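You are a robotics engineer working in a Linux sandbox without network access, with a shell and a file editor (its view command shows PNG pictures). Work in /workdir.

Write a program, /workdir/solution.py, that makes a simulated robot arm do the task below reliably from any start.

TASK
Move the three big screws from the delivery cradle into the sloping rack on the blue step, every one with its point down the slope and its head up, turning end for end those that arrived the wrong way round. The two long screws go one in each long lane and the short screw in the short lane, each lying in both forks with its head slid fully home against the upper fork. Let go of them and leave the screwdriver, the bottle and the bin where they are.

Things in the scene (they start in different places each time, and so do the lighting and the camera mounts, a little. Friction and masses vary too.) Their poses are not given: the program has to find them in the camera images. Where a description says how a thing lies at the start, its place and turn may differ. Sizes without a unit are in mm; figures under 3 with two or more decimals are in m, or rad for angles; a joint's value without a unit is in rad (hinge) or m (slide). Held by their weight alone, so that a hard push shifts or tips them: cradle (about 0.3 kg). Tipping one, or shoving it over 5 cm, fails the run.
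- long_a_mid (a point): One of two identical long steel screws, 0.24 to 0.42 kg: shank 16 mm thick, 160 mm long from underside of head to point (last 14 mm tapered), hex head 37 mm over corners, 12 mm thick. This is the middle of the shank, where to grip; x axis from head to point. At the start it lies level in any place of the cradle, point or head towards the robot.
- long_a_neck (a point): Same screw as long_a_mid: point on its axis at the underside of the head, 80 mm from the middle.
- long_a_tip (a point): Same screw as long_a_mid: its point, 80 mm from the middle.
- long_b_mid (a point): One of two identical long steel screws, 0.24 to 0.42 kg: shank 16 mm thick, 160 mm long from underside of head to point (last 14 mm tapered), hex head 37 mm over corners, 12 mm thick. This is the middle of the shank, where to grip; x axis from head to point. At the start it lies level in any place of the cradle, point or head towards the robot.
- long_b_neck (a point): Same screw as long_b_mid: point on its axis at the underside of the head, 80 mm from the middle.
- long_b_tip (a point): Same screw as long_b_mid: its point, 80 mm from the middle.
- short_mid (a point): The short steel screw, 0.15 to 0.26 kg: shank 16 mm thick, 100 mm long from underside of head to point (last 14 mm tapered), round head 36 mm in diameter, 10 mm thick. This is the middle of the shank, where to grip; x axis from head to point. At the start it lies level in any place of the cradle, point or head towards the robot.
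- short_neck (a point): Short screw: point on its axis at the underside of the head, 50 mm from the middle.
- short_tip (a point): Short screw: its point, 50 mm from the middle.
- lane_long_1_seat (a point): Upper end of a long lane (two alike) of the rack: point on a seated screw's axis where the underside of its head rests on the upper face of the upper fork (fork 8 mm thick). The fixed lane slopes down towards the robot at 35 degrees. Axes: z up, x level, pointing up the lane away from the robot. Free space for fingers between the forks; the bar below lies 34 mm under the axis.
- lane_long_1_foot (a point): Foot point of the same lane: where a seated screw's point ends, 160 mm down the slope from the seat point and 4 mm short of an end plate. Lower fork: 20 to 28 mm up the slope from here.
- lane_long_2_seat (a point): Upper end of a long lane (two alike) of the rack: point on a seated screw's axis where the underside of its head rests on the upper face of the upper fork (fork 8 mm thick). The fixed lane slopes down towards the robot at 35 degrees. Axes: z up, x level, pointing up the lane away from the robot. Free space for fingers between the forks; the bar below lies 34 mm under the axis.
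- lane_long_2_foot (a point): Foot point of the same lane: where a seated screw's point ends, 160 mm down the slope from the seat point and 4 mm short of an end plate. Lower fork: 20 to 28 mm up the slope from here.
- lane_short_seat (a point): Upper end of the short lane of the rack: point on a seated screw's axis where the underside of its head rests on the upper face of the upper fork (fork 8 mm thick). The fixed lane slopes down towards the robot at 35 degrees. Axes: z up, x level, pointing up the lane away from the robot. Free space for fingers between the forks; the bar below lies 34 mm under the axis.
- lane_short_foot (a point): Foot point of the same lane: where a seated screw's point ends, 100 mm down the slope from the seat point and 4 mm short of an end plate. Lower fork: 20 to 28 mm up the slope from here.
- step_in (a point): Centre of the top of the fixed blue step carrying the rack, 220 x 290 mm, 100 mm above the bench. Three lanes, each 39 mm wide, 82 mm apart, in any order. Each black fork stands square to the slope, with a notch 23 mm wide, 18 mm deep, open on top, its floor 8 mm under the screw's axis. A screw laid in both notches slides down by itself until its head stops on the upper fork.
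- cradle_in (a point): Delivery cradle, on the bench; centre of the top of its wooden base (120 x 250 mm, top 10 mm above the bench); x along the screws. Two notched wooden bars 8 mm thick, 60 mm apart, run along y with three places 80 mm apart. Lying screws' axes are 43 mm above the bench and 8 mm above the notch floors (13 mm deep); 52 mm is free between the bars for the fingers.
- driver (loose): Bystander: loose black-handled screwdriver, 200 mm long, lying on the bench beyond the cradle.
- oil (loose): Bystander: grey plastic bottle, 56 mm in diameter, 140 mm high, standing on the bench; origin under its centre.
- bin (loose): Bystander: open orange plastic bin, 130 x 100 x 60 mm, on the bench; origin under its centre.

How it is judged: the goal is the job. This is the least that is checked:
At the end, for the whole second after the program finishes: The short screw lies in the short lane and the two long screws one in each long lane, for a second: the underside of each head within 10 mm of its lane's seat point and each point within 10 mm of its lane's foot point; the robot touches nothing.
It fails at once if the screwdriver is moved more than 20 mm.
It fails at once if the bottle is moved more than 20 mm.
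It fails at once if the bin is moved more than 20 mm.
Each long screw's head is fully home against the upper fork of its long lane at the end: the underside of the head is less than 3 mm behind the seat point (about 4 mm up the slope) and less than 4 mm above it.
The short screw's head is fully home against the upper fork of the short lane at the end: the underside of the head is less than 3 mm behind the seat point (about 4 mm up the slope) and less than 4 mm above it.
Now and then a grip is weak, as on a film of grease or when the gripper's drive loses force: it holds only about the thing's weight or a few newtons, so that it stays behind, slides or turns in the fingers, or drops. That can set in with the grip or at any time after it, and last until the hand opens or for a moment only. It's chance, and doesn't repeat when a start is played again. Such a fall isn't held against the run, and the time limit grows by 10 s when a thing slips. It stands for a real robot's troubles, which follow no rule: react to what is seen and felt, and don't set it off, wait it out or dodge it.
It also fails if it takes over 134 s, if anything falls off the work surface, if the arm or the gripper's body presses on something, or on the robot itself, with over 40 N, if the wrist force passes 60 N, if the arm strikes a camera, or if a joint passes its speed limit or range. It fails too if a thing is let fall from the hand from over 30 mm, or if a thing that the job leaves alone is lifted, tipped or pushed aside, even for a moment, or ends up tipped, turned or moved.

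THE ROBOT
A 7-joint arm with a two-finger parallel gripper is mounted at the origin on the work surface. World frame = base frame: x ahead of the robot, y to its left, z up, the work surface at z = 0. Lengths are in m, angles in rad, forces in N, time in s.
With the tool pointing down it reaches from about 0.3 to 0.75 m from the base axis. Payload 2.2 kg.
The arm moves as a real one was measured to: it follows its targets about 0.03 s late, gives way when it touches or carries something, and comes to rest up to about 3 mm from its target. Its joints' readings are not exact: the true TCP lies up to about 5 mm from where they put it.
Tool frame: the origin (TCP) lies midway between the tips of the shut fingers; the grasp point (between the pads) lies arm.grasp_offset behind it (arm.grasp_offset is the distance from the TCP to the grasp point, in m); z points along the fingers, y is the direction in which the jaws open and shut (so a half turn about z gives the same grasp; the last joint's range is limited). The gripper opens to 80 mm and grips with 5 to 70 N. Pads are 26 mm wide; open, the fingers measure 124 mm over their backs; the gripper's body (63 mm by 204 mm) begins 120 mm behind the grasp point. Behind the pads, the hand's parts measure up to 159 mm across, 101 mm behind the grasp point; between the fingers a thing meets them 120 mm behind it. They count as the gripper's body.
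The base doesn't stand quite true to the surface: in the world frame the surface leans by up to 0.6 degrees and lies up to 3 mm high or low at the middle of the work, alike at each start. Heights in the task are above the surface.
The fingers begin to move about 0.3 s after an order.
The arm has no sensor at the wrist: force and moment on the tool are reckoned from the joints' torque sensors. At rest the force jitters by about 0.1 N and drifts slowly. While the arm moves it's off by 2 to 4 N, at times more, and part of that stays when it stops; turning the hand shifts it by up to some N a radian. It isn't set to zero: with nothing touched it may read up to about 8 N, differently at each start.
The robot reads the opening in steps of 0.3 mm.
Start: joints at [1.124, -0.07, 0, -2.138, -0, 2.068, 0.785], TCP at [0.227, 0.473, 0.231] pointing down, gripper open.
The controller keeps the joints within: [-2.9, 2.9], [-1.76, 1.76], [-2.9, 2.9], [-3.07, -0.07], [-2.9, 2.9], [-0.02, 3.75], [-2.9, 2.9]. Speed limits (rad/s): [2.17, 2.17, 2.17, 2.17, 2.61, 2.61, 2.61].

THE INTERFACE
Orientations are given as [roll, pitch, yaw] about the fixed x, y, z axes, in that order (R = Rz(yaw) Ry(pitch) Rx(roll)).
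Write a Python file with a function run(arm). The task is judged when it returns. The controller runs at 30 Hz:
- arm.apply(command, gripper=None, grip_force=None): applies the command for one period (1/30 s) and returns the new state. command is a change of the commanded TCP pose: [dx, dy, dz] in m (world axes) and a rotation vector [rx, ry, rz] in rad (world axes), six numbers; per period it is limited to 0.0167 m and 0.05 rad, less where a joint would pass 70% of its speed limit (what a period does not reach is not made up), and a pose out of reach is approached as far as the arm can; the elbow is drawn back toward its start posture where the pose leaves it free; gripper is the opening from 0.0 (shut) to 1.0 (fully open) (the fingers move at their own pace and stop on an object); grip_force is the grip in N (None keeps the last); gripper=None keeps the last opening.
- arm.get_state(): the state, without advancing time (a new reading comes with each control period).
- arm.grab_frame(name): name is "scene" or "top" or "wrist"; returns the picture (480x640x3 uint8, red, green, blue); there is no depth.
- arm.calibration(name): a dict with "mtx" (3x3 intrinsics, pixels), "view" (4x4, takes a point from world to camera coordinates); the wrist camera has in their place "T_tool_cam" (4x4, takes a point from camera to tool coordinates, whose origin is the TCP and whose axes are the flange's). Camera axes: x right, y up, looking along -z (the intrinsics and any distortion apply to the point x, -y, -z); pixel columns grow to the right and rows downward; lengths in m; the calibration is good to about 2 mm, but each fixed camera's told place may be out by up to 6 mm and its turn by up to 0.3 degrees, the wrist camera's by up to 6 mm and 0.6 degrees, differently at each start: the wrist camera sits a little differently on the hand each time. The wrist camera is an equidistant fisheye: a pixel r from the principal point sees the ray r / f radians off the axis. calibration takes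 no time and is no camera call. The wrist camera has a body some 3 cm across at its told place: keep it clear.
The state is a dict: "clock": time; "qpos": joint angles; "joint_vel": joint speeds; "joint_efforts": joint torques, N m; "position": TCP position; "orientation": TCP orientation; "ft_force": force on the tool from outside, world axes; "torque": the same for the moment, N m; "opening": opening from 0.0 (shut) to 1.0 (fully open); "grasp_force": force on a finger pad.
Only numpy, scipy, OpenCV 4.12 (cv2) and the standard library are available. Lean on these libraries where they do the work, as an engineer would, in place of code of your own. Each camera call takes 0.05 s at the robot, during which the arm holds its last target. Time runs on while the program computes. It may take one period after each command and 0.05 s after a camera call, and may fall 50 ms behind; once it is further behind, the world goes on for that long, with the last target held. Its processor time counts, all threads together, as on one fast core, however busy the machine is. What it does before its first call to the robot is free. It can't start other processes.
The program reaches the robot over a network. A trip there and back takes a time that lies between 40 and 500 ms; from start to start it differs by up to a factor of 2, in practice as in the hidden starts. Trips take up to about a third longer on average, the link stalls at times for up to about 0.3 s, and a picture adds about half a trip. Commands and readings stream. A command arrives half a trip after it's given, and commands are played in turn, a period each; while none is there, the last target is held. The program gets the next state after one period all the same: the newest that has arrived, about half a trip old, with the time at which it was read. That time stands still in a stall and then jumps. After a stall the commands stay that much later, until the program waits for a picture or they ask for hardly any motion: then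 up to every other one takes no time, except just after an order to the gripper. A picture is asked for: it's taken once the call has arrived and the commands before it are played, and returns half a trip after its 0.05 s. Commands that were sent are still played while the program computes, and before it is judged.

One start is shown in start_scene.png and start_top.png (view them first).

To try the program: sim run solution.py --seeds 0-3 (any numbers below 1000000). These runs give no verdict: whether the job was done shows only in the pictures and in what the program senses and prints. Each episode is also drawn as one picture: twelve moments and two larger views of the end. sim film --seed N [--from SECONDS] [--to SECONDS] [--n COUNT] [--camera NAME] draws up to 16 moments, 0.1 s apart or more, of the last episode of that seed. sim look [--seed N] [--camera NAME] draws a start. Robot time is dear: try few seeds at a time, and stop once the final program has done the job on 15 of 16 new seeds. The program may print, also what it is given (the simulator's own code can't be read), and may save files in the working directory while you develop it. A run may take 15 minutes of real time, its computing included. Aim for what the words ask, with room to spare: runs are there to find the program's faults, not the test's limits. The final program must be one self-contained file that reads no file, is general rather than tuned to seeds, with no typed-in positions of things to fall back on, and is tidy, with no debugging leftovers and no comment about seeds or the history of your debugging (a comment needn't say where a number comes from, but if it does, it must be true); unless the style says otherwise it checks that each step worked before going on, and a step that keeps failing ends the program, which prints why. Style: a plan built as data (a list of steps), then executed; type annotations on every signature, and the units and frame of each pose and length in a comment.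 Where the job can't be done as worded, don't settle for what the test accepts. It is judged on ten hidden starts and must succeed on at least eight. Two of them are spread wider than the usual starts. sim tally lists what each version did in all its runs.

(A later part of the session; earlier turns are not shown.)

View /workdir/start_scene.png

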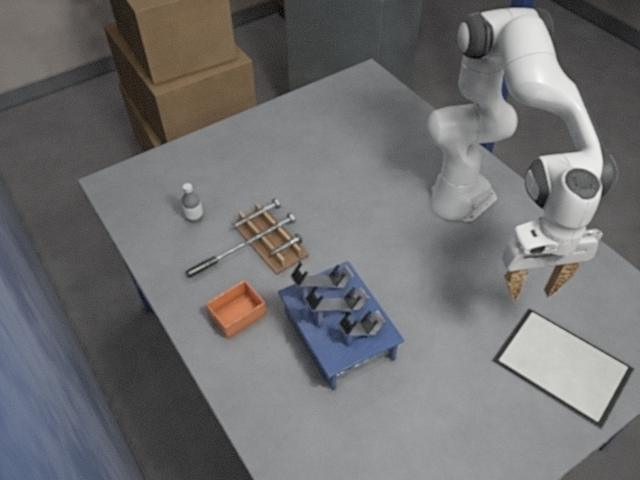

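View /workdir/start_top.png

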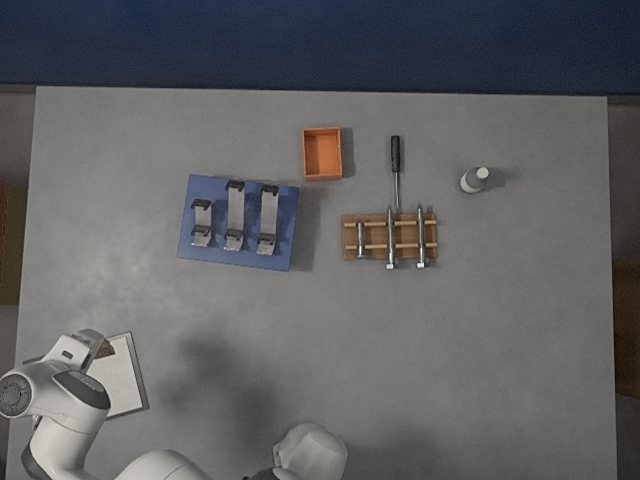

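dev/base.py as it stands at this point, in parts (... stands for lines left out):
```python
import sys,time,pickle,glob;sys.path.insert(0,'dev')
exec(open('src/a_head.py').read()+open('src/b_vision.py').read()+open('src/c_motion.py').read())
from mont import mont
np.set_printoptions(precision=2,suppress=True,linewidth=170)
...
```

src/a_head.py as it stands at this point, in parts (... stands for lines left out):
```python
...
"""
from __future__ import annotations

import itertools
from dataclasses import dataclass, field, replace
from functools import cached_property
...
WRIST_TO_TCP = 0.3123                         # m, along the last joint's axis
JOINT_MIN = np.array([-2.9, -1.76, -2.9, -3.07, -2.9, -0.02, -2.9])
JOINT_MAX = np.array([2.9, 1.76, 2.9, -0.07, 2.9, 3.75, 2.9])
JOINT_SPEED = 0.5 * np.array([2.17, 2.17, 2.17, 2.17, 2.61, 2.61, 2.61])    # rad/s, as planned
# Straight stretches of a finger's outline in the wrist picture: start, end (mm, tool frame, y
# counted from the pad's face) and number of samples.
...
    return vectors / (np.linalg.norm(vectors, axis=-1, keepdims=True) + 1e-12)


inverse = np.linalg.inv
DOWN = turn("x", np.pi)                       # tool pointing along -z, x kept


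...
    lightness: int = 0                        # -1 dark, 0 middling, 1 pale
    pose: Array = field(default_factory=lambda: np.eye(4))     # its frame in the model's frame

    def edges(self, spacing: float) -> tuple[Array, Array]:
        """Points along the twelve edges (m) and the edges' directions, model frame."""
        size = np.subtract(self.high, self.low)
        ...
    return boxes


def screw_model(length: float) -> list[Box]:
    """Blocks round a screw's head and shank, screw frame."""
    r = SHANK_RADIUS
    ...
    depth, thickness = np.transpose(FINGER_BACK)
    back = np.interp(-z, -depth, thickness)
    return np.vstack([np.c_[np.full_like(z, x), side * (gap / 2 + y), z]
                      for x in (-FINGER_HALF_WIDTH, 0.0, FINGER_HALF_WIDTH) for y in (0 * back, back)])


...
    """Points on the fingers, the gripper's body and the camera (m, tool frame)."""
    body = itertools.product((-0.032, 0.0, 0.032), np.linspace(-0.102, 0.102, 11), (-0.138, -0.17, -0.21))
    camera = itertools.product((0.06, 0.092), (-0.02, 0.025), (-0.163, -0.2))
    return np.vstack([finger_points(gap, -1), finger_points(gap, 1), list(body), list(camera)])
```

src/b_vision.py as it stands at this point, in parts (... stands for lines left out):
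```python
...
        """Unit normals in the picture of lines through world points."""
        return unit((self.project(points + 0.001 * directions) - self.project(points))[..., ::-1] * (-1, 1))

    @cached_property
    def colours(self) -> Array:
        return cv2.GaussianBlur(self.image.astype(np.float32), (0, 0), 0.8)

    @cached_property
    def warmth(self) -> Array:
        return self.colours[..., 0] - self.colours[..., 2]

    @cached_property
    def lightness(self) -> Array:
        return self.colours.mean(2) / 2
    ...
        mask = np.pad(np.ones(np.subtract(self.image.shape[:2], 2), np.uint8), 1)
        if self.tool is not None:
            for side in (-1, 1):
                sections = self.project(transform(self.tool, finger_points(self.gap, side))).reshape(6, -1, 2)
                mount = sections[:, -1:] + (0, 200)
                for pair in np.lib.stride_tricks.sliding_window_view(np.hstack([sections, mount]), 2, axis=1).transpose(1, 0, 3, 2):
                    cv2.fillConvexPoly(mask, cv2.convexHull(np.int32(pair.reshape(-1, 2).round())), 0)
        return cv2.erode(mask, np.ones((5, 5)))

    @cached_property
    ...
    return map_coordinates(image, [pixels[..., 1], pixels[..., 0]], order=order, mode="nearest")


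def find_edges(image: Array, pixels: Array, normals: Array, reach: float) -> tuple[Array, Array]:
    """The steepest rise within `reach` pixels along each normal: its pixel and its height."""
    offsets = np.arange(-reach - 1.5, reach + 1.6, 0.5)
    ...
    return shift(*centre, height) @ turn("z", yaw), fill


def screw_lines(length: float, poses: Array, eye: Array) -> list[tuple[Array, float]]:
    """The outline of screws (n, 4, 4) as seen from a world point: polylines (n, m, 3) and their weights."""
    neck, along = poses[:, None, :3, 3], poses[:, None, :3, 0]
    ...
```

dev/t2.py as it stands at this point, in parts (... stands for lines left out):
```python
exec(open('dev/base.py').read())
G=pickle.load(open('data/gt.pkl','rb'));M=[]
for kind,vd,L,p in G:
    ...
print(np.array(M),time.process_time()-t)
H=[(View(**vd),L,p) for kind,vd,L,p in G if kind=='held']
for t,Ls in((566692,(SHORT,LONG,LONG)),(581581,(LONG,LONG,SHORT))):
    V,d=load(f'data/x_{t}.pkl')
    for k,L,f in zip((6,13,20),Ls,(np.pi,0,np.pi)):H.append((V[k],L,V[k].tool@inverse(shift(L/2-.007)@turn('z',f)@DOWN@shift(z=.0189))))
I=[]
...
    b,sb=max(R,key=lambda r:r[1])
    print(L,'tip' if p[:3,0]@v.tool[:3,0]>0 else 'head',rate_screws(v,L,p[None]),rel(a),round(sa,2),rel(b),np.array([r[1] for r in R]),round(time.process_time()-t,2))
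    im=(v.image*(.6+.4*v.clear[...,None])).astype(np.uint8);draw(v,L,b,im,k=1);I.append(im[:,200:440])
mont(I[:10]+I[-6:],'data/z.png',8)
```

```bash
cd /workdir; python3 - <<'E'
s=open('src/a_head.py').read()
s=s.replace('''def screw_model(length''','''def step_body(inset: float) -> Box:
    """The space under the step's top, down to the bench and set in from its edges (m), step frame."""
    x, y = np.divide(STEP_SIZE, 2) - inset
    return Box((-x, -y, -STEP_HEIGHT), (x, y, -0.004))


def screw_model(length''')
s=s.replace("for x in (-FINGER_HALF_WIDTH, 0.0, FINGER_HALF_WIDTH) for y in (0 * back, back)])","for x in np.linspace(-FINGER_HALF_WIDTH, FINGER_HALF_WIDTH, 4) for y in (0 * back, back)])")
s=s.replace('''    return np.vstack([finger_points(gap, -1), finger_points(gap, 1), list(body), list(camera)])
''','''    return np.vstack([finger_points(gap, -1), finger_points(gap, 1), list(body), list(camera)])


def clearance(points: Array, boxes: Iterable[Box], enough: float) -> Array:
    """Least distance (m, at most `enough`) from each set of points (sets, points, 3) to the blocks."""
    least = np.full(points.shape[:-1], enough)
    x, y, z = np.moveaxis(points, -1, 0).copy()
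    for box in boxes:
        low, high = box.corners.min(0) - enough, box.corners.max(0) + enough
        near = (z < high[2]) & (y > low[1]) & (y < high[1]) & (x > low[0]) & (x < high[0])
        if near.any():
            least[near] = np.minimum(least[near], box.distance(points[near]))
    return least.min(-1)
''')
s=s.replace('''    def edges(self''','''    @cached_property
    def corners(self) -> Array:
        """The eight corners (m), model frame."""
        return transform(self.pose, np.array(list(itertools.product(*zip(self.low, self.high)))))

    def edges(self''')
s=s.replace('''inverse = np.linalg.inv
''','''def frame_along(origin: Array, axis: Array, up: Sequence[float] = (0.0, 0.0, 1.0)) -> Array:
    """Pose at a point (m) with x along an axis and z as near to `up` as can be."""
    pose = shift(*origin)
    side = unit(np.cross(up, axis))
    pose[:3, :3] = np.column_stack([unit(axis), side, np.cross(unit(axis), side)])
    return pose


inverse = np.linalg.inv
''')
s=s.replace("JOINT_SPEED = 0.5 *","JOINT_SPEED = 0.52 *")
open('src/a_head.py','w').write(s)
s=open('src/b_vision.py').read()
s=s.replace(".reshape(6, -1, 2)",".reshape(8, -1, 2)")
s=s.replace('''                mount = sections[:, -1:] + (0, 200)
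                for pair in np.lib.stride_tricks.sliding_window_view(np.hstack([sections, mount]), 2, axis=1).transpose(1, 0, 3, 2):
                    cv2.fillConvexPoly(mask, cv2.convexHull(np.int32(pair.reshape(-1, 2).round())), 0)
''','''                sections = np.hstack([sections, sections[:, -1:] + (0, 200)])     # on down to the picture's edge
                for i in range(sections.shape[1] - 1):
                    fill_hull(mask, sections[:, i:i + 2].reshape(-1, 2), 0)
''')
s=s.replace('''def find_edges(''','''def fill_hull(image: Array, pixels: Array, value: int) -> None:
    cv2.fillConvexPoly(image, cv2.convexHull(np.int32(pixels.round())), value)


def cover(view: View, boxes: Iterable[Box], margin: int) -> Array:
    """True on the pixels of blocks (world frame) and within `margin` pixels of them."""
    mask = np.zeros(view.image.shape[:2], np.uint8)
    for box in boxes:
        fill_hull(mask, view.project(box.corners), 1)
    return cv2.dilate(mask, np.ones((2 * margin + 1, 2 * margin + 1))) > 0


def find_edges(''')
s=s.replace('''def screw_lines(''','''def find_bystanders(view: View, known: Sequence[Box]) -> list[Box]:
    """Blocks (world frame) round whatever else has sharp edges on the bench ahead, from the top picture."""
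    cell = 0.003
    x, y = np.meshgrid(np.arange(0.3, 0.92, cell), np.arange(-0.6, 0.35, cell), indexing="ij")
    sharp = (view.gradients[0][..., 2] > 5.0 ** 2) & ~cover(view, known, 6)
    mask = sample(np.uint8(sharp), view.project(np.dstack([x, y, np.full_like(x, 0.02)])), 0)
    boxes = []
    for contour in cv2.findContours(cv2.morphologyEx(mask, cv2.MORPH_CLOSE, np.ones((5, 5))), cv2.RETR_EXTERNAL, cv2.CHAIN_APPROX_NONE)[0]:
        column, row = contour[:, 0].T
        centre, size, degrees = cv2.minAreaRect(np.float32(np.c_[x[row, column], y[row, column]]))
        if 0.04 < max(size) < 0.25 and cv2.contourArea(contour) * cell ** 2 > 0.4 * np.prod(size):
            height = 0.14 if min(size) > 0.05 else 0.025          # the bottle's or the screwdriver's
            boxes.append(Box((-size[0] / 2, -size[1] / 2, 0.0), (size[0] / 2, size[1] / 2, height),
                             pose=shift(*centre) @ turn("z", np.radians(degrees))))
    return boxes


def screw_lines(''')
s+='''def find_threads(view: View, ignore: Array, count: int) -> list[tuple[Array, Array]]:
    """The most thread-like places of a picture outside `ignore`: pixel and direction of the axis there."""
    even, odd, total = np.moveaxis(view.gradients[1], -1, 0)
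    v, u = np.mgrid[-30:31, -30:31]
    angles, responses = np.linspace(0, np.pi, 18, endpoint=False), []
    for angle in angles:
        lengthwise = np.maximum(total + even * np.cos(2 * angle) + odd * np.sin(2 * angle), 0) / 2
        stripes = lengthwise / (lengthwise + 3.0 ** 2) * (1 - view.coloured)
        along, across = np.abs(u * np.cos(angle) + v * np.sin(angle)), np.abs(v * np.cos(angle) - u * np.sin(angle))
        core, flanks = ((along < 22) & (np.abs(across - offset) < 2.5) for offset in (0, 16))
        responses.append(cv2.filter2D(np.float32(stripes), -1, np.float32(core / core.sum() - flanks / flanks.sum())))
    strength, direction = np.max(responses, axis=0) * view.clear * ~ignore, angles[np.argmax(responses, axis=0)]
    found = []
    for _ in range(count):
        _, peak, _, pixel = cv2.minMaxLoc(strength)
        if peak < 0.25:
            break
        angle = direction[pixel[::-1]]
        found.append((np.array(pixel, float), np.array([np.cos(angle), np.sin(angle)])))
        cv2.ellipse(strength, (pixel, (150, 36), np.degrees(angle)), 0, -1)
    return found


def screw_from_thread(views: Sequence[View], thread: tuple[Array, Array], length: float, height: float) -> tuple[Array, float]:
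    """Pose and rating of a screw near a height (m) whose thread is at this place of the first picture."""
    pixel, direction = thread
    eye, (ray, beside) = views[0].camera[:3, 3], views[0].rays(np.array([pixel, pixel + direction]))
    point = eye + ray * (height - eye[2]) / ray[2]
    middle = (PLAIN_SHARE * length + length - CONE) / 2
    fits = [fit_screw(views, length, frame_along(point, sign * (beside - ray), -ray) @ shift(-middle),
                      (0.3 * length, 0.004, 0.04, 0.9, 0.15), 26, middle) for sign in (-1, 1)]
    return fit_screw(views, length, max(fits, key=lambda fit: fit[1])[0], (0.012, 0.002, 0.008, 0.15, 0.04), 16)


'''
open('src/b_vision.py','w').write(s)
E
cat > src/d_task.py <<'E'
# ---------------------------------------------------------------- what is known, and the choices made from it

GRIP_FORCE = 40.0                             # N
WIDE_GAP, NARROW_GAP = 0.056, 0.034           # m between the pads: to look past them, to reach in
HELD_GAPS = (0.007, 0.020)                    # m, as read with a shank between the pads
BALANCE = {LONG: 0.055, SHORT: 0.028}         # m from under the head to the centre of mass
STAND_OFF = 0.060                             # m back along the fingers, to look before and after a grip
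HOVER = shift(-0.006, 0.0, 0.035)             # a carried screw above its lane, lane frame
LAID_IN = shift(-0.006, 0.0, 0.002)           # in both notches, head clear of the upper fork
HOME = shift(-0.001, 0.0, 0.001)
TURN_HEIGHT = 0.150                           # m, TCP: a screw hanging from the fingers still clears the cradle
JOINT_ROOM = 0.10                             # rad kept from the joints' limits
SEEN = 0.40                                   # least rating of a screw that counts as seen
ROUGH = np.r_[0.02, 0.02, 0.006, 0.01, 0.01, 0.06]      # trust (m, rad) in a pose from the top picture
FINE = np.r_[0.004, 0.004, 0.002, 0.005, 0.005, 0.015]  # and in one from an earlier wrist picture


@dataclass
class Screw:
    length: float                             # m
    pose: Array                               # where it was last seen lying
    seated: bool = False


@dataclass
class Job:
    """The robot and all that it has found out."""
    robot: Robot
    step: Array = field(init=False)           # pose
    cradle: Array = field(init=False)         # pose
    lengths: list[float] = field(default_factory=list)       # m, of each lane
    screws: list[Screw] = field(default_factory=list)        # the one meant for each lane
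    bystanders: list[Box] = field(default_factory=list)      # world frame
    hold: Array = field(init=False)           # pose of the screw in hand, or about to be, tool frame
    overview: View = field(init=False)        # the latest picture of the whole rack

    def lane(self, lane: int) -> Array:
        """Pose of a lane."""
        return self.step @ lane_in_step(lane, self.lengths[lane])

    @property
    def bench(self) -> float:
        """Height of the bench (m, world frame), taken at the cradle."""
        return self.cradle[2, 3] - CRADLE_HEIGHT

    def obstacles(self, but: int | None = None) -> list[Box]:
        """Everything on the bench except one lane's screw, world frame."""
        boxes = placed([*rack_model(self.lengths or [LONG] * 3), step_body(0.0)], self.step) + placed(cradle_model(), self.cradle)
        for lane, screw in enumerate(self.screws):
            boxes += placed(screw_model(screw.length), screw.pose) if lane != but else []
        return boxes + self.bystanders


def require(condition: bool, complaint: str) -> None:
    if not condition:
        raise StepFailed(complaint)


def raised(pose: Array, height: float) -> Array:
    """A pose moved straight up to at least a height (m)."""
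    return shift(z=max(0.0, height - pose[2, 3])) @ pose


def route(job: Job, goal: Array, carrying: int | None = None) -> list[Array]:
    """Tool poses to a goal: up, across at the lowest height that is clear of everything, and down."""
    start, points, margin = job.robot.target, hand_points(job.robot.gap), 0.025
    if carrying is not None:
        points = np.vstack([points, *(box.edges(0.008)[0] for box in placed(screw_model(job.lengths[carrying]), job.hold))])
    obstacles = job.obstacles(carrying)
    ends = [to_coordinates(pose, solve_joints(pose)[0]) for pose in (start, goal)]
    for height in np.arange(min(start[2, 3], goal[2, 3]), 0.38, 0.025):
        ends[0][2], ends[1][2] = max(start[2, 3], height), max(goal[2, 3], height)
        poses = np.array([from_coordinates(between) for between in np.linspace(*ends, 20)])
        if clearance(transform(poses, points), obstacles, margin).min() >= margin:
            return [raised(start, height), raised(goal, height), goal]
    return [raised(start, 0.38), raised(goal, 0.38), goal]


def free_spot(job: Job, lane: int) -> Array:
    """The point (m, world x, y) of open bench that lies most nearly on the way from the tool to a lane."""
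    spots = np.mgrid[0.28:0.64:0.015, -0.45:0.45:0.015].reshape(2, -1).T
    spots = spots[np.abs(np.linalg.norm(spots, axis=1) - 0.5) < 0.16]
    room = clearance(np.c_[spots, np.full(len(spots), 0.01)][:, None], job.obstacles(lane), 0.125)
    way = sum(np.linalg.norm(spots - pose[:2, 3], axis=1) for pose in (job.robot.target, job.lane(lane)))
    return spots[np.argmin(way - 20 * room)]


def upright(position: Sequence[float], last_joint: float) -> Array:
    """Tool pose pointing down at a position (m), turned as this angle (rad) of the last joint turns it."""
    return shift(*position) @ turn("z", np.arctan2(position[1], position[0]) - last_joint + np.pi / 4) @ DOWN


def can_seat(job: Job, lane: int, hold: Array) -> bool:
    """Whether a screw held so (pose in the tool frame) can be laid in its lane without the hand touching."""
    poses = np.array([job.lane(lane) @ stage @ inverse(hold) for stage in (LAID_IN, HOME)])
    return (clearance(transform(poses, hand_points(NARROW_GAP)), job.obstacles(lane), 0.003).min() >= 0.003
            and min(solve_joints(pose)[1] for pose in (poses[1], poses[1] @ shift(z=-STAND_OFF))) > JOINT_ROOM)


def choose_grasp(job: Job, lane: int, sides: Sequence[float]) -> tuple[Array, Array]:
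    """The plainest grasp that has room: the tool's pose, and the screw's pose in the tool frame.

    `sides` are the allowed turns (rad) of the hand: pi puts the camera over the head, 0 over the point.
    If no grasp also suits the lane, one that only gets the screw out is given.
    """
    screw, obstacles = job.screws[lane], job.obstacles(lane)
    lying = frame_along(screw.pose[:3, 3], screw.pose[:3, 0])
    points = np.vstack([hand_points(NARROW_GAP), *(finger_points(2 * SHANK_RADIUS, side)[:, :] for side in (-1, 1))])
    options = np.array(list(itertools.product(
        np.arange(0.018, screw.length - 0.02, 0.004),             # m along the shank
        (0.0, 0.005, 0.010),                                      # m nearer to the fingertips
        np.radians([0, -15, 15, -30, 30]),                        # lean along the screw
        np.radians([0, -12, 12, -25, 25]), sides)))               # lean about the screw
    along, shallow, pitch, roll, side = options.T
    costs = np.abs(along - BALANCE[screw.length]) + 2 * shallow + 0.12 * np.abs(pitch) + 0.08 * np.abs(roll) - 0.002 * side
    fallback, seatable, reachable = None, {}, {}
    for batch in np.array_split(options[np.argsort(costs)], len(options) // 60):
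        along, shallow, pitch, roll, side = batch.T
        zero = np.zeros(len(batch))
        grips = (nudge(np.c_[along, zero, zero, zero, pitch, zero]) @ nudge(np.c_[zero, zero, shallow, zero, zero, side])
                 @ DOWN @ inverse(job.robot.grasp_point))
        tools = lying @ nudge(np.c_[zero, zero, zero, roll, zero, zero]) @ grips
        hand = transform(tools, points)
        roomy = (clearance(hand, obstacles, 0.0045) >= 0.0045) & (hand[..., 2].min(1) > job.bench + 0.002)
        for option, tool, grip in zip(batch[roomy], tools[roomy], grips[roomy]):
            turning, holding = tuple(option[2:]), tuple(option[[0, 2, 4]])
            if turning not in reachable:
                reachable[turning] = solve_joints(tool)[1] > JOINT_ROOM
            if not reachable[turning]:
                continue
            if holding not in seatable:
                seatable[holding] = can_seat(job, lane, inverse(grip))
            if seatable[holding]:
                return tool, inverse(grip)
            fallback = fallback or (tool, inverse(grip))
    require(fallback is not None, "there is no room for the fingers round the screw")
    return fallback


def is_home(job: Job, lane: int, pose: Array) -> bool:
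    """Whether a screw at this pose lies in both forks of the lane with its head against the upper one."""
    ends = np.array([(0.0, 0.0, 0.0), (job.lengths[lane], 0.0, 0.0)])
    return bool((np.abs(transform(inverse(job.lane(lane)) @ pose, ends) - ends) < (0.0035, 0.006, 0.006)).all())


def update_step(job: Job, view: View, in_view: Sequence[Box] = ()) -> None:
    """Measure the rack afresh, since the joints' readings err differently in each posture."""
    hidden_by = [*in_view, *placed([step_body(0.006)], job.step)]
    for screw in job.screws:
        hidden_by += placed(screw_model(screw.length), screw.pose) if screw.seated else []
    pose, share = fit_model(view, rack_model(job.lengths), job.step, FINE, (12, 6, 3, 2), hidden_by)
    require(share > 0.35, "the rack is not where it was")
    job.step = pose


def update_cradle(job: Job, view: View, spread: Array) -> bool:
    """Measure the cradle afresh if it is in view, and carry over the screws that lie in it."""
    pose, _ = fit_model(view, cradle_model()[:1], job.cradle, spread, (24, 12, 6))
    pose, share = fit_model(view, cradle_model(), pose, spread, (5, 3, 2))
    if share < 0.55:
        return False
    for screw in job.screws:
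        middle = (inverse(job.cradle) @ screw.pose @ shift(screw.length / 2))[:3, 3]
        if (np.abs(middle - (0.0, 0.0, PLACE_Z)) < (0.03, 0.1, 0.005)).all():
            screw.pose = pose @ inverse(job.cradle) @ screw.pose
    job.cradle = pose
    return True


def grip_watch(job: Job, lane: int) -> Callable[[], None]:
    """A check for use while carrying: fails when the fingers have closed on nothing, and notes where."""
    def watch() -> None:
        if job.robot.gap < HELD_GAPS[0]:
            job.screws[lane].pose = job.robot.tool @ job.hold
            raise StepFailed("the screw has left the fingers")

    return watch


def update_hold(job: Job, lane: int, view: View) -> bool:
    """Measure how the screw sits in the fingers; True if it has slid or turned."""
    grip_watch(job, lane)()
    length, expected = job.lengths[lane], view.tool @ job.hold
    pivot = (inverse(job.hold) @ job.robot.grasp_point)[0, 3]
    centre = shift(pivot)
    near, near_rating = fit_screw([view], length, expected, (0.008, 0.001, 0.004, 0.15, 0.01), 12, pivot, 0.02)
    far, far_rating = max((fit_screw([view], length, expected @ centre @ turn("y", angle) @ inverse(centre),
                                     (0.3 * length, 0.001, 0.012, 0.3, 0.01), 16, pivot, 0.01)
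                           for angle in np.radians([-105, -75, -45, -15, 15, 45])), key=lambda fit: fit[1])
    pose = far if far_rating > near_rating + 0.1 else near
    moved = difference(inverse(expected @ centre) @ pose @ centre, np.eye(4))
    slipped = abs(moved[0]) > 0.004 or abs(moved[2]) > 0.005 or abs(moved[4]) > np.radians(5)
    if slipped:
        job.hold = inverse(view.tool) @ pose
    require(max(near_rating, far_rating) > 0.25, "the screw cannot be made out in the fingers")
    return slipped


def check_seated(job: Job, lane: int, view: View) -> None:
    screw = job.screws[lane]
    screw.pose, rating = fit_screw([view], screw.length, job.lane(lane), (0.02, 0.008, 0.0, 0.0, 0.08), 14, caution=0.03)
    screw.seated = rating > SEEN and is_home(job, lane, screw.pose)
    require(screw.seated, "the screw is not home in its lane")


def open_hand(robot: Robot) -> None:
    robot.settle()
    robot.order_gap(NARROW_GAP)
    require(robot.wait_until(lambda: robot.gap > NARROW_GAP - 0.008, 3.0), "the fingers do not open")


def back_off(robot: Robot) -> None:
    """Draw the hand back along its fingers."""
    robot.move([robot.target @ shift(z=-STAND_OFF)], 0.12, np.inf)


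# ---------------------------------------------------------------- steps that look the scene over

def locate_fixtures(job: Job) -> None:
    view = job.robot.look_from("top")
    job.step, step_fill = find_rectangle(view, STEP_SIZE, STEP_HEIGHT, -1)
    job.cradle, cradle_fill = find_rectangle(view, CRADLE_SIZE, CRADLE_HEIGHT, 1)
    require(min(step_fill, cradle_fill) > 0.35, "the step or the cradle is not in the top picture")
    lying_screws = Box((-0.095, -0.1, 0.0), (0.095, 0.1, 0.05), pose=job.cradle)
    job.bystanders = find_bystanders(view, [*job.obstacles(), lying_screws])


def calibrate_camera(job: Job) -> None:
    mount, share = fit_fingers(job.robot.look())
    require(share > 0.6, "the fingers cannot be made out in the wrist picture")
    job.robot.mount = mount


def view_rack(job: Job) -> None:
    job.robot.order_gap(STROKE)
    job.robot.move(route(job, job.step @ shift(-0.05, 0.0, 0.21) @ DOWN))
    job.overview = job.robot.look()


def identify_lanes(job: Job) -> None:
    view_rack(job)
    pose, _ = fit_model(job.overview, rack_model(()), job.step, ROUGH, (24, 12, 6))
    orders = [[SHORT if lane == short else LONG for lane in range(3)] for short in range(3)]
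    fits = sorted(((*fit_model(job.overview, rack_model(order), pose, ROUGH, (5, 2)), order) for order in orders), key=lambda fit: -fit[1])
    require(fits[0][1] > max(0.55, fits[1][1] + 0.03), "the lanes cannot be told apart")
    job.step, _, job.lengths = fits[0]


def identify_screws(job: Job) -> None:
    job.robot.move(route(job, job.cradle @ shift(-0.075, 0.0, 0.15) @ DOWN))
    view = job.robot.look()
    require(update_cradle(job, view, ROUGH), "the cradle cannot be made out")
    fits = {(y, length): max((fit_screw([view], length, job.cradle @ shift(0.0, y, PLACE_Z) @ turn("z", way) @ shift(-length / 2),
                                        (0.015, 0.004, 0.0, 0.0, 0.05), 12) for way in (0.0, np.pi)), key=lambda fit: fit[1])
            for y in PLACE_Y for length in (LONG, SHORT)}
    places = max(itertools.permutations(PLACE_Y), key=lambda order: sum(sorted(fits[key][1] for key in zip(order, job.lengths))))
    require(min(fits[key][1] for key in zip(places, job.lengths)) > SEEN, "three screws cannot be made out in the cradle")
    job.screws = [Screw(length, fits[y, length][0]) for y, length in zip(places, job.lengths)]


# ---------------------------------------------------------------- steps that move one lane's screw

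def reach(job: Job, lane: int) -> None:
    """Look at the screw from close by and bring the open fingers round it."""
    robot, screw = job.robot, job.screws[lane]
    tool, job.hold = choose_grasp(job, lane, (0.0, np.pi))
    robot.order_gap(WIDE_GAP)
    robot.move(route(job, tool @ shift(z=-STAND_OFF)))
    view = robot.look()
    update_cradle(job, view, FINE)
    pose, rating = fit_screw([view], screw.length, frame_along(screw.pose[:3, 3], screw.pose[:3, 0]),
                             (0.01, 0.008, 0.0, 0.0, 0.1), caution=0.01)
    require(rating > SEEN, "the screw is not where it was")
    screw.pose = pose
    tool, job.hold = choose_grasp(job, lane, (np.pi if job.hold[0, 0] < 0 else 0.0,))
    robot.order_gap(NARROW_GAP)
    robot.move([tool @ shift(z=-0.04), tool], 0.07, 12.0)


def grip(job: Job, lane: int) -> None:
    robot = job.robot
    robot.order_gap(0.0, GRIP_FORCE)
    robot.wait(0.5)
    robot.wait_until(lambda: robot.state["grasp_force"] > 0.8 * GRIP_FORCE or robot.gap < HELD_GAPS[0], 2.0)
    require(HELD_GAPS[0] < robot.gap < HELD_GAPS[1], "the fingers did not close on the shank")


def lift_and_turn(job: Job, lane: int) -> None:
    """Lift the screw, turn it the lane's way over open bench, and see that it is still well held."""
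    robot, watch = job.robot, grip_watch(job, lane)
    drawn_back = robot.target @ shift(z=-0.03)
    robot.move([drawn_back, raised(drawn_back, TURN_HEIGHT)], 0.2, watch=watch)
    spot = (*free_spot(job, lane), TURN_HEIGHT)
    now, wanted = (solve_joints(pose)[0][6] for pose in (robot.target, job.lane(lane) @ HOVER @ inverse(job.hold)))
    wanted = np.clip(wanted, JOINT_MIN[6] + JOINT_ROOM, JOINT_MAX[6] - JOINT_ROOM)
    on_arrival = upright(spot, now + np.clip(wanted - now, -0.8, 0.8))
    robot.move([*route(job, on_arrival, lane), upright(spot, wanted)], watch=watch)
    require(not update_hold(job, lane, robot.look()), "the screw has slipped in the fingers")
    require(robot.state["grasp_force"] > 0.5 * GRIP_FORCE, "the grip has lost its force")
    require(can_seat(job, lane, job.hold), "the screw cannot be seated as it is held")


def carry(job: Job, lane: int) -> None:
    """Bring the screw over its lane, and measure the screw and the lane in one picture."""
    robot = job.robot
    for _ in range(3):
        robot.move(route(job, job.lane(lane) @ HOVER @ inverse(job.hold), lane), watch=grip_watch(job, lane))
        view = robot.look()
        if not update_hold(job, lane, view):
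            update_step(job, view, placed(screw_model(job.lengths[lane]), view.tool @ job.hold))
            return
        require(can_seat(job, lane, job.hold), "the screw has slipped too far in the fingers")
    raise StepFailed("the screw keeps slipping in the fingers")


def seat(job: Job, lane: int) -> None:
    """Lay the screw in both notches, slide it down to the upper fork and let go."""
    robot, watch = job.robot, grip_watch(job, lane)
    above, laid_in, home = (job.lane(lane) @ stage @ inverse(job.hold) for stage in (HOVER @ shift(z=-0.006), LAID_IN, HOME))
    robot.move([above, laid_in], 0.035, 18.0, watch)
    robot.move([home], 0.035, 18.0, watch)
    open_hand(robot)
    job.screws[lane].pose = job.lane(lane)


def withdraw(job: Job, lane: int) -> None:
    back_off(job.robot)
    job.robot.order_gap(WIDE_GAP)
    view = job.robot.look()
    update_step(job, view, placed(screw_model(job.lengths[lane]), job.lane(lane)))
    check_seated(job, lane, view)


def audit(job: Job, lane: int) -> None:
    update_step(job, job.overview)
    check_seated(job, lane, job.overview)


# ---------------------------------------------------------------- steps that recover a screw

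def lay_down(job: Job, lane: int) -> None:
    """Lay the screw in hand on open bench, swinging it flat about whichever end hangs lower."""
    robot, screw, watch = job.robot, job.screws[lane], grip_watch(job, lane)
    spot = free_spot(job, lane)
    over = upright((*spot, TURN_HEIGHT), np.clip(robot.state["qpos"][6], -2.6, 2.6))
    robot.move(route(job, over, lane), 0.2, watch=watch)
    ends = transform(over @ job.hold, np.array([(-0.012, 0.0, 0.0), (screw.length, 0.0, 0.0)])) - (over @ robot.grasp_point)[:3, 3]
    low = ends[ends[:, 2].argmin()]
    lever, away = np.linalg.norm(low), -np.sign(low @ over[:3, 0]) * over[:3, 0]
    base = shift(z=job.bench + 0.005 - TURN_HEIGHT) @ over
    arc = [shift(*(lever * (np.cos(angle) - 0.6) * away + (0.0, 0.0, lever * np.sin(angle)))) @ base
           for angle in np.linspace(np.pi / 2, 0, 7)]
    robot.move(arc, 0.08, 30.0, watch)
    screw.pose = frame_along((robot.target @ robot.grasp_point)[:3, 3], away) @ shift(-screw.length / 2)


def free_hand(job: Job, lane: int) -> None:
    """Get the hand empty and clear, whatever went wrong."""
    robot = job.robot
    job.screws[lane].seated = False
    if HELD_GAPS[0] < robot.gap < HELD_GAPS[1]:
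        if robot.target[2, 3] > job.bench + 0.01:
            robot.move([robot.target @ shift(z=-0.02)], 0.1, np.inf)
            lay_down(job, lane)
        open_hand(robot)
    elif robot.gap < NARROW_GAP - 0.008 and robot.state["grasp_force"] > 1.0:
        robot.order_gap(WIDE_GAP)
        robot.wait(1.0)
    back_off(robot)


def search(job: Job, lane: int) -> None:
    """Find the screw by its thread in two wrist pictures, taken round the place where it was lost."""
    robot, screw = job.robot, job.screws[lane]
    lost = (screw.pose @ shift(screw.length / 2))[:3, 3]
    azimuth = np.arctan2(lost[1], lost[0])
    robot.order_gap(STROKE)
    for outwards, height in ((0.0, 0.20), (-0.12, 0.30), (0.12, 0.30)):
        views = []
        for side in (1, -1):
            radius = np.clip(np.linalg.norm(lost[:2]) + outwards - 0.08 + 0.025 * side, 0.27, 0.66)
            poses = [turn("z", azimuth) @ shift(radius, 0.08 * side, z) @ DOWN for z in np.arange(height, 0.35, 0.025)]
            room = clearance(transform(np.array(poses), hand_points(STROKE)), job.obstacles(lane), 0.05)
            robot.move(route(job, poses[room.argmax()]))
            views.append(robot.look())
        update_cradle(job, views[1], ROUGH)
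        pose = pick_out(job, lane, views)
        if pose is not None:
            screw.pose, screw.seated = pose, is_home(job, lane, pose)
            return
    raise StepFailed("the screw is nowhere to be seen")


def pick_out(job: Job, lane: int, views: Sequence[View]) -> Array | None:
    """Pose of a lane's screw in two pictures, leaving out the others that still lie where they did."""
    wanted = job.lengths[lane]
    lengths, others = {wanted}, []
    for other in job.screws[:lane] + job.screws[lane + 1:]:
        in_view = all(sample(view.clear, view.project(transform(other.pose, np.outer((0, 0.5, 1), (other.length, 0, 0)))), 0).all() for view in views)
        if not in_view or fit_screw(views, other.length, other.pose, (0.006, 0.005, 0.003, 0.0, 0.04), 10)[1] > SEEN:
            others += placed(screw_model(other.length), other.pose)
        else:
            lengths.add(other.length)
    top = Box((-STEP_SIZE[0] / 2, -STEP_SIZE[1] / 2, -0.01), (STEP_SIZE[0] / 2, STEP_SIZE[1] / 2, 0.14), pose=job.step)
    best, best_rating = None, SEEN
    for ordered in (views, views[::-1]):
        on_rack = cover(ordered[0], [top], 0)
        for thread in find_threads(ordered[0], cover(ordered[0], others, 2), 3):
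            heights = (0.04, 0.135, 0.2) if sample(np.uint8(on_rack), thread[0][None], 0)[0] else (0.04,)
            pose, rating, length = max(((*screw_from_thread(ordered, thread, length, height), length)
                                        for length in lengths for height in heights), key=lambda fit: fit[1])
            if length == wanted and rating > best_rating:
                best, best_rating = pose, rating
            if best_rating > SEEN + 0.15:
                return best
    return best


# ---------------------------------------------------------------- the plan

@dataclass(frozen=True)
class Step:
    action: Callable[..., None]               # raises StepFailed if its check does not pass
    lane: int | None = None                   # the lane whose screw it deals with

    def __str__(self) -> str:
        return self.action.__name__ + ("" if self.lane is None else f" (lane {self.lane})")


SURVEY = [Step(locate_fixtures), Step(calibrate_camera), Step(identify_lanes), Step(identify_screws)]
TRANSFER = (reach, grip, lift_and_turn, carry, seat, withdraw)
RECOVERY = (free_hand, search)
FINAL_CHECK = [Step(view_rack), *(Step(audit, lane) for lane in range(3))]
PLAN = [*SURVEY, *(Step(action, lane) for lane in (2, 1, 0) for action in TRANSFER), *FINAL_CHECK]
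ATTEMPTS = 4                                  # failures of one step that end the program


def replan(failed: Step, remaining: Sequence[Step]) -> list[Step]:
    """The plan after a failure: look again, or recover the lane's screw and start its transfer afresh."""
    if failed.lane is None:
        return [failed, *remaining]
    other_lanes = [step for step in remaining if step.lane != failed.lane and step not in FINAL_CHECK]
    return [*(Step(action, failed.lane) for action in RECOVERY + TRANSFER), *other_lanes, *FINAL_CHECK]


def run(arm: Any) -> None:
    job, plan, failures = Job(Robot(arm)), list(PLAN), Counter()
    while plan:
        step = plan.pop(0)
        if step.action in TRANSFER and job.screws[step.lane].seated:
            continue
        try:
            step.action(*((job,) if step.lane is None else (job, step.lane)))
        except StepFailed as complaint:
            failures[step] += 1
            print(f"{job.robot.state['clock']:.1f} s: {step} failed: {complaint}")
            if failures[step] == ATTEMPTS:
                print(f"Giving up: {step} has failed {ATTEMPTS} times.")
                return
            plan = replan(step, plan)
    print(f"{job.robot.state['clock']:.1f} s: all three screws were seen home in their lanes.")
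E
sed -i 's/^import itertools/import itertools\nfrom collections import Counter/' src/a_head.py
cat > dev/t3.py <<'E'
exec(open('dev/base.py').read()+open('src/d_task.py').read())
I=[]
for f in sorted(glob.glob('data/v1_*')+glob.glob('data/x_*')):
    V,d=load(f)
    class R: 
        look_from=lambda s,n:V[0]
        grasp_point=shift(z=-.0189);gap=.08;target=V[1].tool
        def order_gap(s,*a):pass
        def move(s,p,*a):s.target=p[-1];print('   move',np.array([q[:3,3] for q in p]).ravel())
        k=1
        def look(s):s.k+=1;return V[s.k]
    j=Job(R());t=time.process_time();locate_fixtures(j);identify_lanes(j);identify_screws(j);print(f,len(j.bystanders),time.process_time()-t)
    im=V[0].image.copy()
    for b in j.bystanders: cv2.polylines(im,[cv2.convexHull(np.int32(V[0].project(b.corners[::2])))],True,(0,255,0) if b.high[2]<.1 else (255,0,0))
    for l in(2,1,0):
        t=time.process_time();T_,j.hold=choose_grasp(j,l,(0,np.pi));t1=time.process_time();j.robot.target=T_;sp=free_spot(j,l);t2=time.process_time()
        j.robot.target=upright((*sp,.15),solve_joints(j.lane(l)@HOVER@inverse(j.hold))[0][6]);ro=route(j,j.lane(l)@HOVER@inverse(j.hold),l)
        print('  ',j.lengths[l],show(j.hold),show(T_)[3:],sp,ro[0][2,3].round(3),np.array([t1-t,t2-t1,time.process_time()-t2]))
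        cv2.circle(im,tuple(np.int32(V[0].project(np.r_[sp,0]))),3,(255,255,0),-1)
    I.append(im[90:400,120:560])
mont(I,'data/z.png',4)
I=[]
for t in(566692,581581):
    V,d=load(f'data/x_{t}.pkl')
    for k in(9,16,23):
        v=V[k];im=v.image.copy();t0=time.process_time()
        for i,(p,dd) in enumerate(find_threads(v,np.zeros((480,640),bool),6)):cv2.line(im,tuple(np.int32(p-20*dd)),tuple(np.int32(p+20*dd)),(255,0,0));cv2.putText(im,str(i),tuple(np.int32(p+5)),0,.5,(255,255,0))
        I.append(im)
print(time.process_time()-t0);mont(I,'data/z2.png',3)
E
export OMP_NUM_THREADS=1; python3 dev/t3.py
```

View /workdir/data/z.png

View /workdir/data/z2.png

```text
   move [0.23 0.47 0.23 0.42 0.12 0.31 0.42 0.12 0.31]
   move [ 0.42  0.12  0.31  0.48 -0.21  0.16  0.48 -0.21  0.16]
data/v1_551986.pkl 3 1.048654144
   0.1 [ 40.57  -0.   -29.77 180.   -15.   180.  ] [-180.     15.11  156.91] [ 0.34 -0.15] 0.225 [0.17 0.   0.02]
   0.16 [ 74.   -0.  -18.9 180.    0.  180. ] [180.     0.11 157.44] [ 0.36 -0.15] 0.225 [0.02 0.   0.02]
   0.16 [ 70.   -0.  -18.9 180.    0.  180. ] [180.     0.11 157.16] [ 0.34 -0.15] 0.25 [0.02 0.   0.02]
   move [0.23 0.47 0.23 0.47 0.29 0.31 0.47 0.29 0.31]
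   move [ 0.47  0.29  0.31  0.46 -0.26  0.16  0.46 -0.26  0.16]
data/v1_562177.pkl 5 0.8740112960000002
   0.16 [ -70.    -0.   -18.9 -180.     0.     0. ] [180.    -0.12  -1.03] [ 0.55 -0.02] 0.275 [0.02 0.   0.02]
   0.16 [ -78.    -0.   -18.9 -180.     0.     0. ] [180.    -0.13  -2.01] [ 0.56 -0.  ] 0.25 [0.03 0.   0.02]
   0.1 [ 50.   -0.  -18.9 180.    0.  180. ] [ 180.      0.12 -179.64] [ 0.54 -0.02] 0.25 [0.02 0.   0.02]
   move [0.23 0.47 0.23 0.51 0.22 0.31 0.51 0.22 0.31]
   move [ 0.51  0.22  0.31  0.5  -0.15  0.16  0.5  -0.15  0.16]
data/v1_567557.pkl 3 0.856229559
   0.16 [ 74.   -0.  -18.9 180.    0.  180. ] [-180.      0.21 -167.91] [ 0.37 -0.05] 0.25 [0.02 0.   0.02]
   0.1 [ -42.    -0.   -18.9 -180.     0.     0. ] [180.    -0.21  11.59] [ 0.36 -0.03] 0.225 [0.02 0.   0.02]
   0.16 [ -74.    -0.   -18.9 -180.     0.     0. ] [180.    -0.22  11.26] [ 0.4  -0.21] 0.25 [0.02 0.   0.02]
   move [0.23 0.47 0.23 0.57 0.18 0.31 0.57 0.18 0.31]
   move [ 0.57  0.18  0.31  0.45 -0.18  0.16  0.45 -0.18  0.16]
data/v1_572370.pkl 6 0.862653152
   0.1 [ 42.   -0.  -18.9 180.    0.  180. ] [180.    -0.02 138.35] [ 0.37 -0.03] 0.225 [0.02 0.   0.02]
   0.16 [ 74.   -0.  -18.9 180.    0.  180. ] [180.    -0.02 139.01] [ 0.39 -0.08] 0.25 [0.02 0.   0.02]
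   0.16 [ 74.   -0.  -18.9 180.    0.  180. ] [180.    -0.02 138.3 ] [ 0.37 -0.05] 0.225 [0.02 0.   0.02]
   move [0.23 0.47 0.23 0.44 0.24 0.31 0.44 0.24 0.31]
   move [ 0.44  0.24  0.31  0.46 -0.12  0.16  0.46 -0.12  0.16]
data/v1_573689.pkl 5 0.8485457570000001
   0.16 [ 78.   -0.  -18.9 180.    0.  180. ] [180.     0.36 149.49] [ 0.37 -0.03] 0.25 [0.02 0.   0.02]
   0.16 [ 74.   -0.  -18.9 180.    0.  180. ] [180.     0.36 149.29] [ 0.34 -0.06] 0.25 [0.02 0.   0.02]
   0.1 [ 46.   -0.  -18.9 180.    0.  180. ] [180.     0.36 149.23] [ 0.34 -0.03] 0.225 [0.02 0.   0.02]
   move [0.23 0.47 0.23 0.59 0.13 0.31 0.59 0.13 0.31]
   move [ 0.59  0.13  0.31  0.5  -0.15  0.16  0.5  -0.15  0.16]
data/v1_575227.pkl 3 0.8519326769999997
   0.1 [ 42.   -0.  -18.9 180.    0.  180. ] [180.     0.16 167.43] [0.39 0.08] 0.225 [0.02 0.   0.02]
   0.16 [ 74.   -0.  -18.9 180.    0.  180. ] [180.     0.16 167.88] [ 0.39 -0.06] 0.25 [0.02 0.   0.02]
   0.16 [ 78.   -0.  -18.9 180.    0.  180. ] [180.     0.16 167.57] [ 0.37 -0.15] 0.225 [0.02 0.   0.02]
   move [0.23 0.47 0.23 0.54 0.15 0.31 0.54 0.15 0.31]
   move [ 0.54  0.15  0.31  0.41 -0.21  0.16  0.41 -0.21  0.16]
data/v1_575475.pkl 3 0.867159354
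   0.1 [ 46.   -0.  -18.9 180.    0.  180. ] [180.     0.29 174.73] [0.36 0.01] 0.225 [0.02 0.   0.02]
   0.16 [ 74.   -0.  -18.9 180.    0.  180. ] [180.     0.29 174.52] [0.36 0.01] 0.225 [0.02 0.   0.02]
   0.16 [ -74.    -0.   -18.9 -180.     0.     0. ] [180.    -0.29  -5.46] [0.36 0.01] 0.25 [0.02 0.   0.02]
   move [0.23 0.47 0.23 0.52 0.18 0.31 0.52 0.18 0.31]
   move [ 0.52  0.18  0.31  0.5  -0.16  0.16  0.5  -0.16  0.16]
data/v1_576301.pkl 3 0.8538836180000002
   0.16 [ 70.   -0.  -18.9 180.    0.  180. ] [180.     0.2  174.51] [ 0.39 -0.  ] 0.25 [0.02 0.   0.02]
   0.1 [ 42.   -0.  -18.9 180.    0.  180. ] [180.     0.2  173.91] [ 0.39 -0.  ] 0.225 [0.02 0.   0.02]
   0.16 [ 78.   -0.  -18.9 180.    0.  180. ] [180.     0.2  175.05] [ 0.39 -0.  ] 0.225 [0.02 0.   0.02]
   move [0.23 0.47 0.23 0.54 0.15 0.31 0.54 0.15 0.31]
   move [ 0.54  0.15  0.31  0.47 -0.17  0.16  0.47 -0.17  0.16]
data/x_566692.pkl 3 0.8171122539999995
   0.1 [ 46.   -0.  -18.9 180.    0.  180. ] [180.     0.22 178.04] [0.37 0.03] 0.225 [0.02 0.   0.02]
   0.16 [ 78.   -0.  -18.9 180.    0.  180. ] [180.     0.22 177.84] [0.37 0.01] 0.225 [0.02 0.   0.02]
   0.16 [ 74.   -0.  -18.9 180.    0.  180. ] [180.     0.22 178.02] [ 0.36 -0.18] 0.25 [0.02 0.   0.02]
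   move [0.23 0.47 0.23 0.56 0.23 0.31 0.56 0.23 0.31]
   move [ 0.56  0.23  0.31  0.36 -0.29  0.16  0.36 -0.29  0.16]
data/x_581581.pkl 5 0.8219636959999992
   0.16 [ 74.   -0.  -18.9 180.    0.  180. ] [180.     0.15 163.86] [ 0.48 -0.06] 0.225 [0.02 0.   0.02]
   0.16 [ -78.    -0.   -18.9 -180.     0.     0. ] [180.    -0.15 -17.19] [ 0.48 -0.06] 0.225 [0.03 0.   0.02]
   0.1 [ 42.   -0.  -18.9 180.    0.  180. ] [180.     0.15 164.52] [ 0.48 -0.06] 0.225 [0.02 0.   0.02]
0.245200874
```

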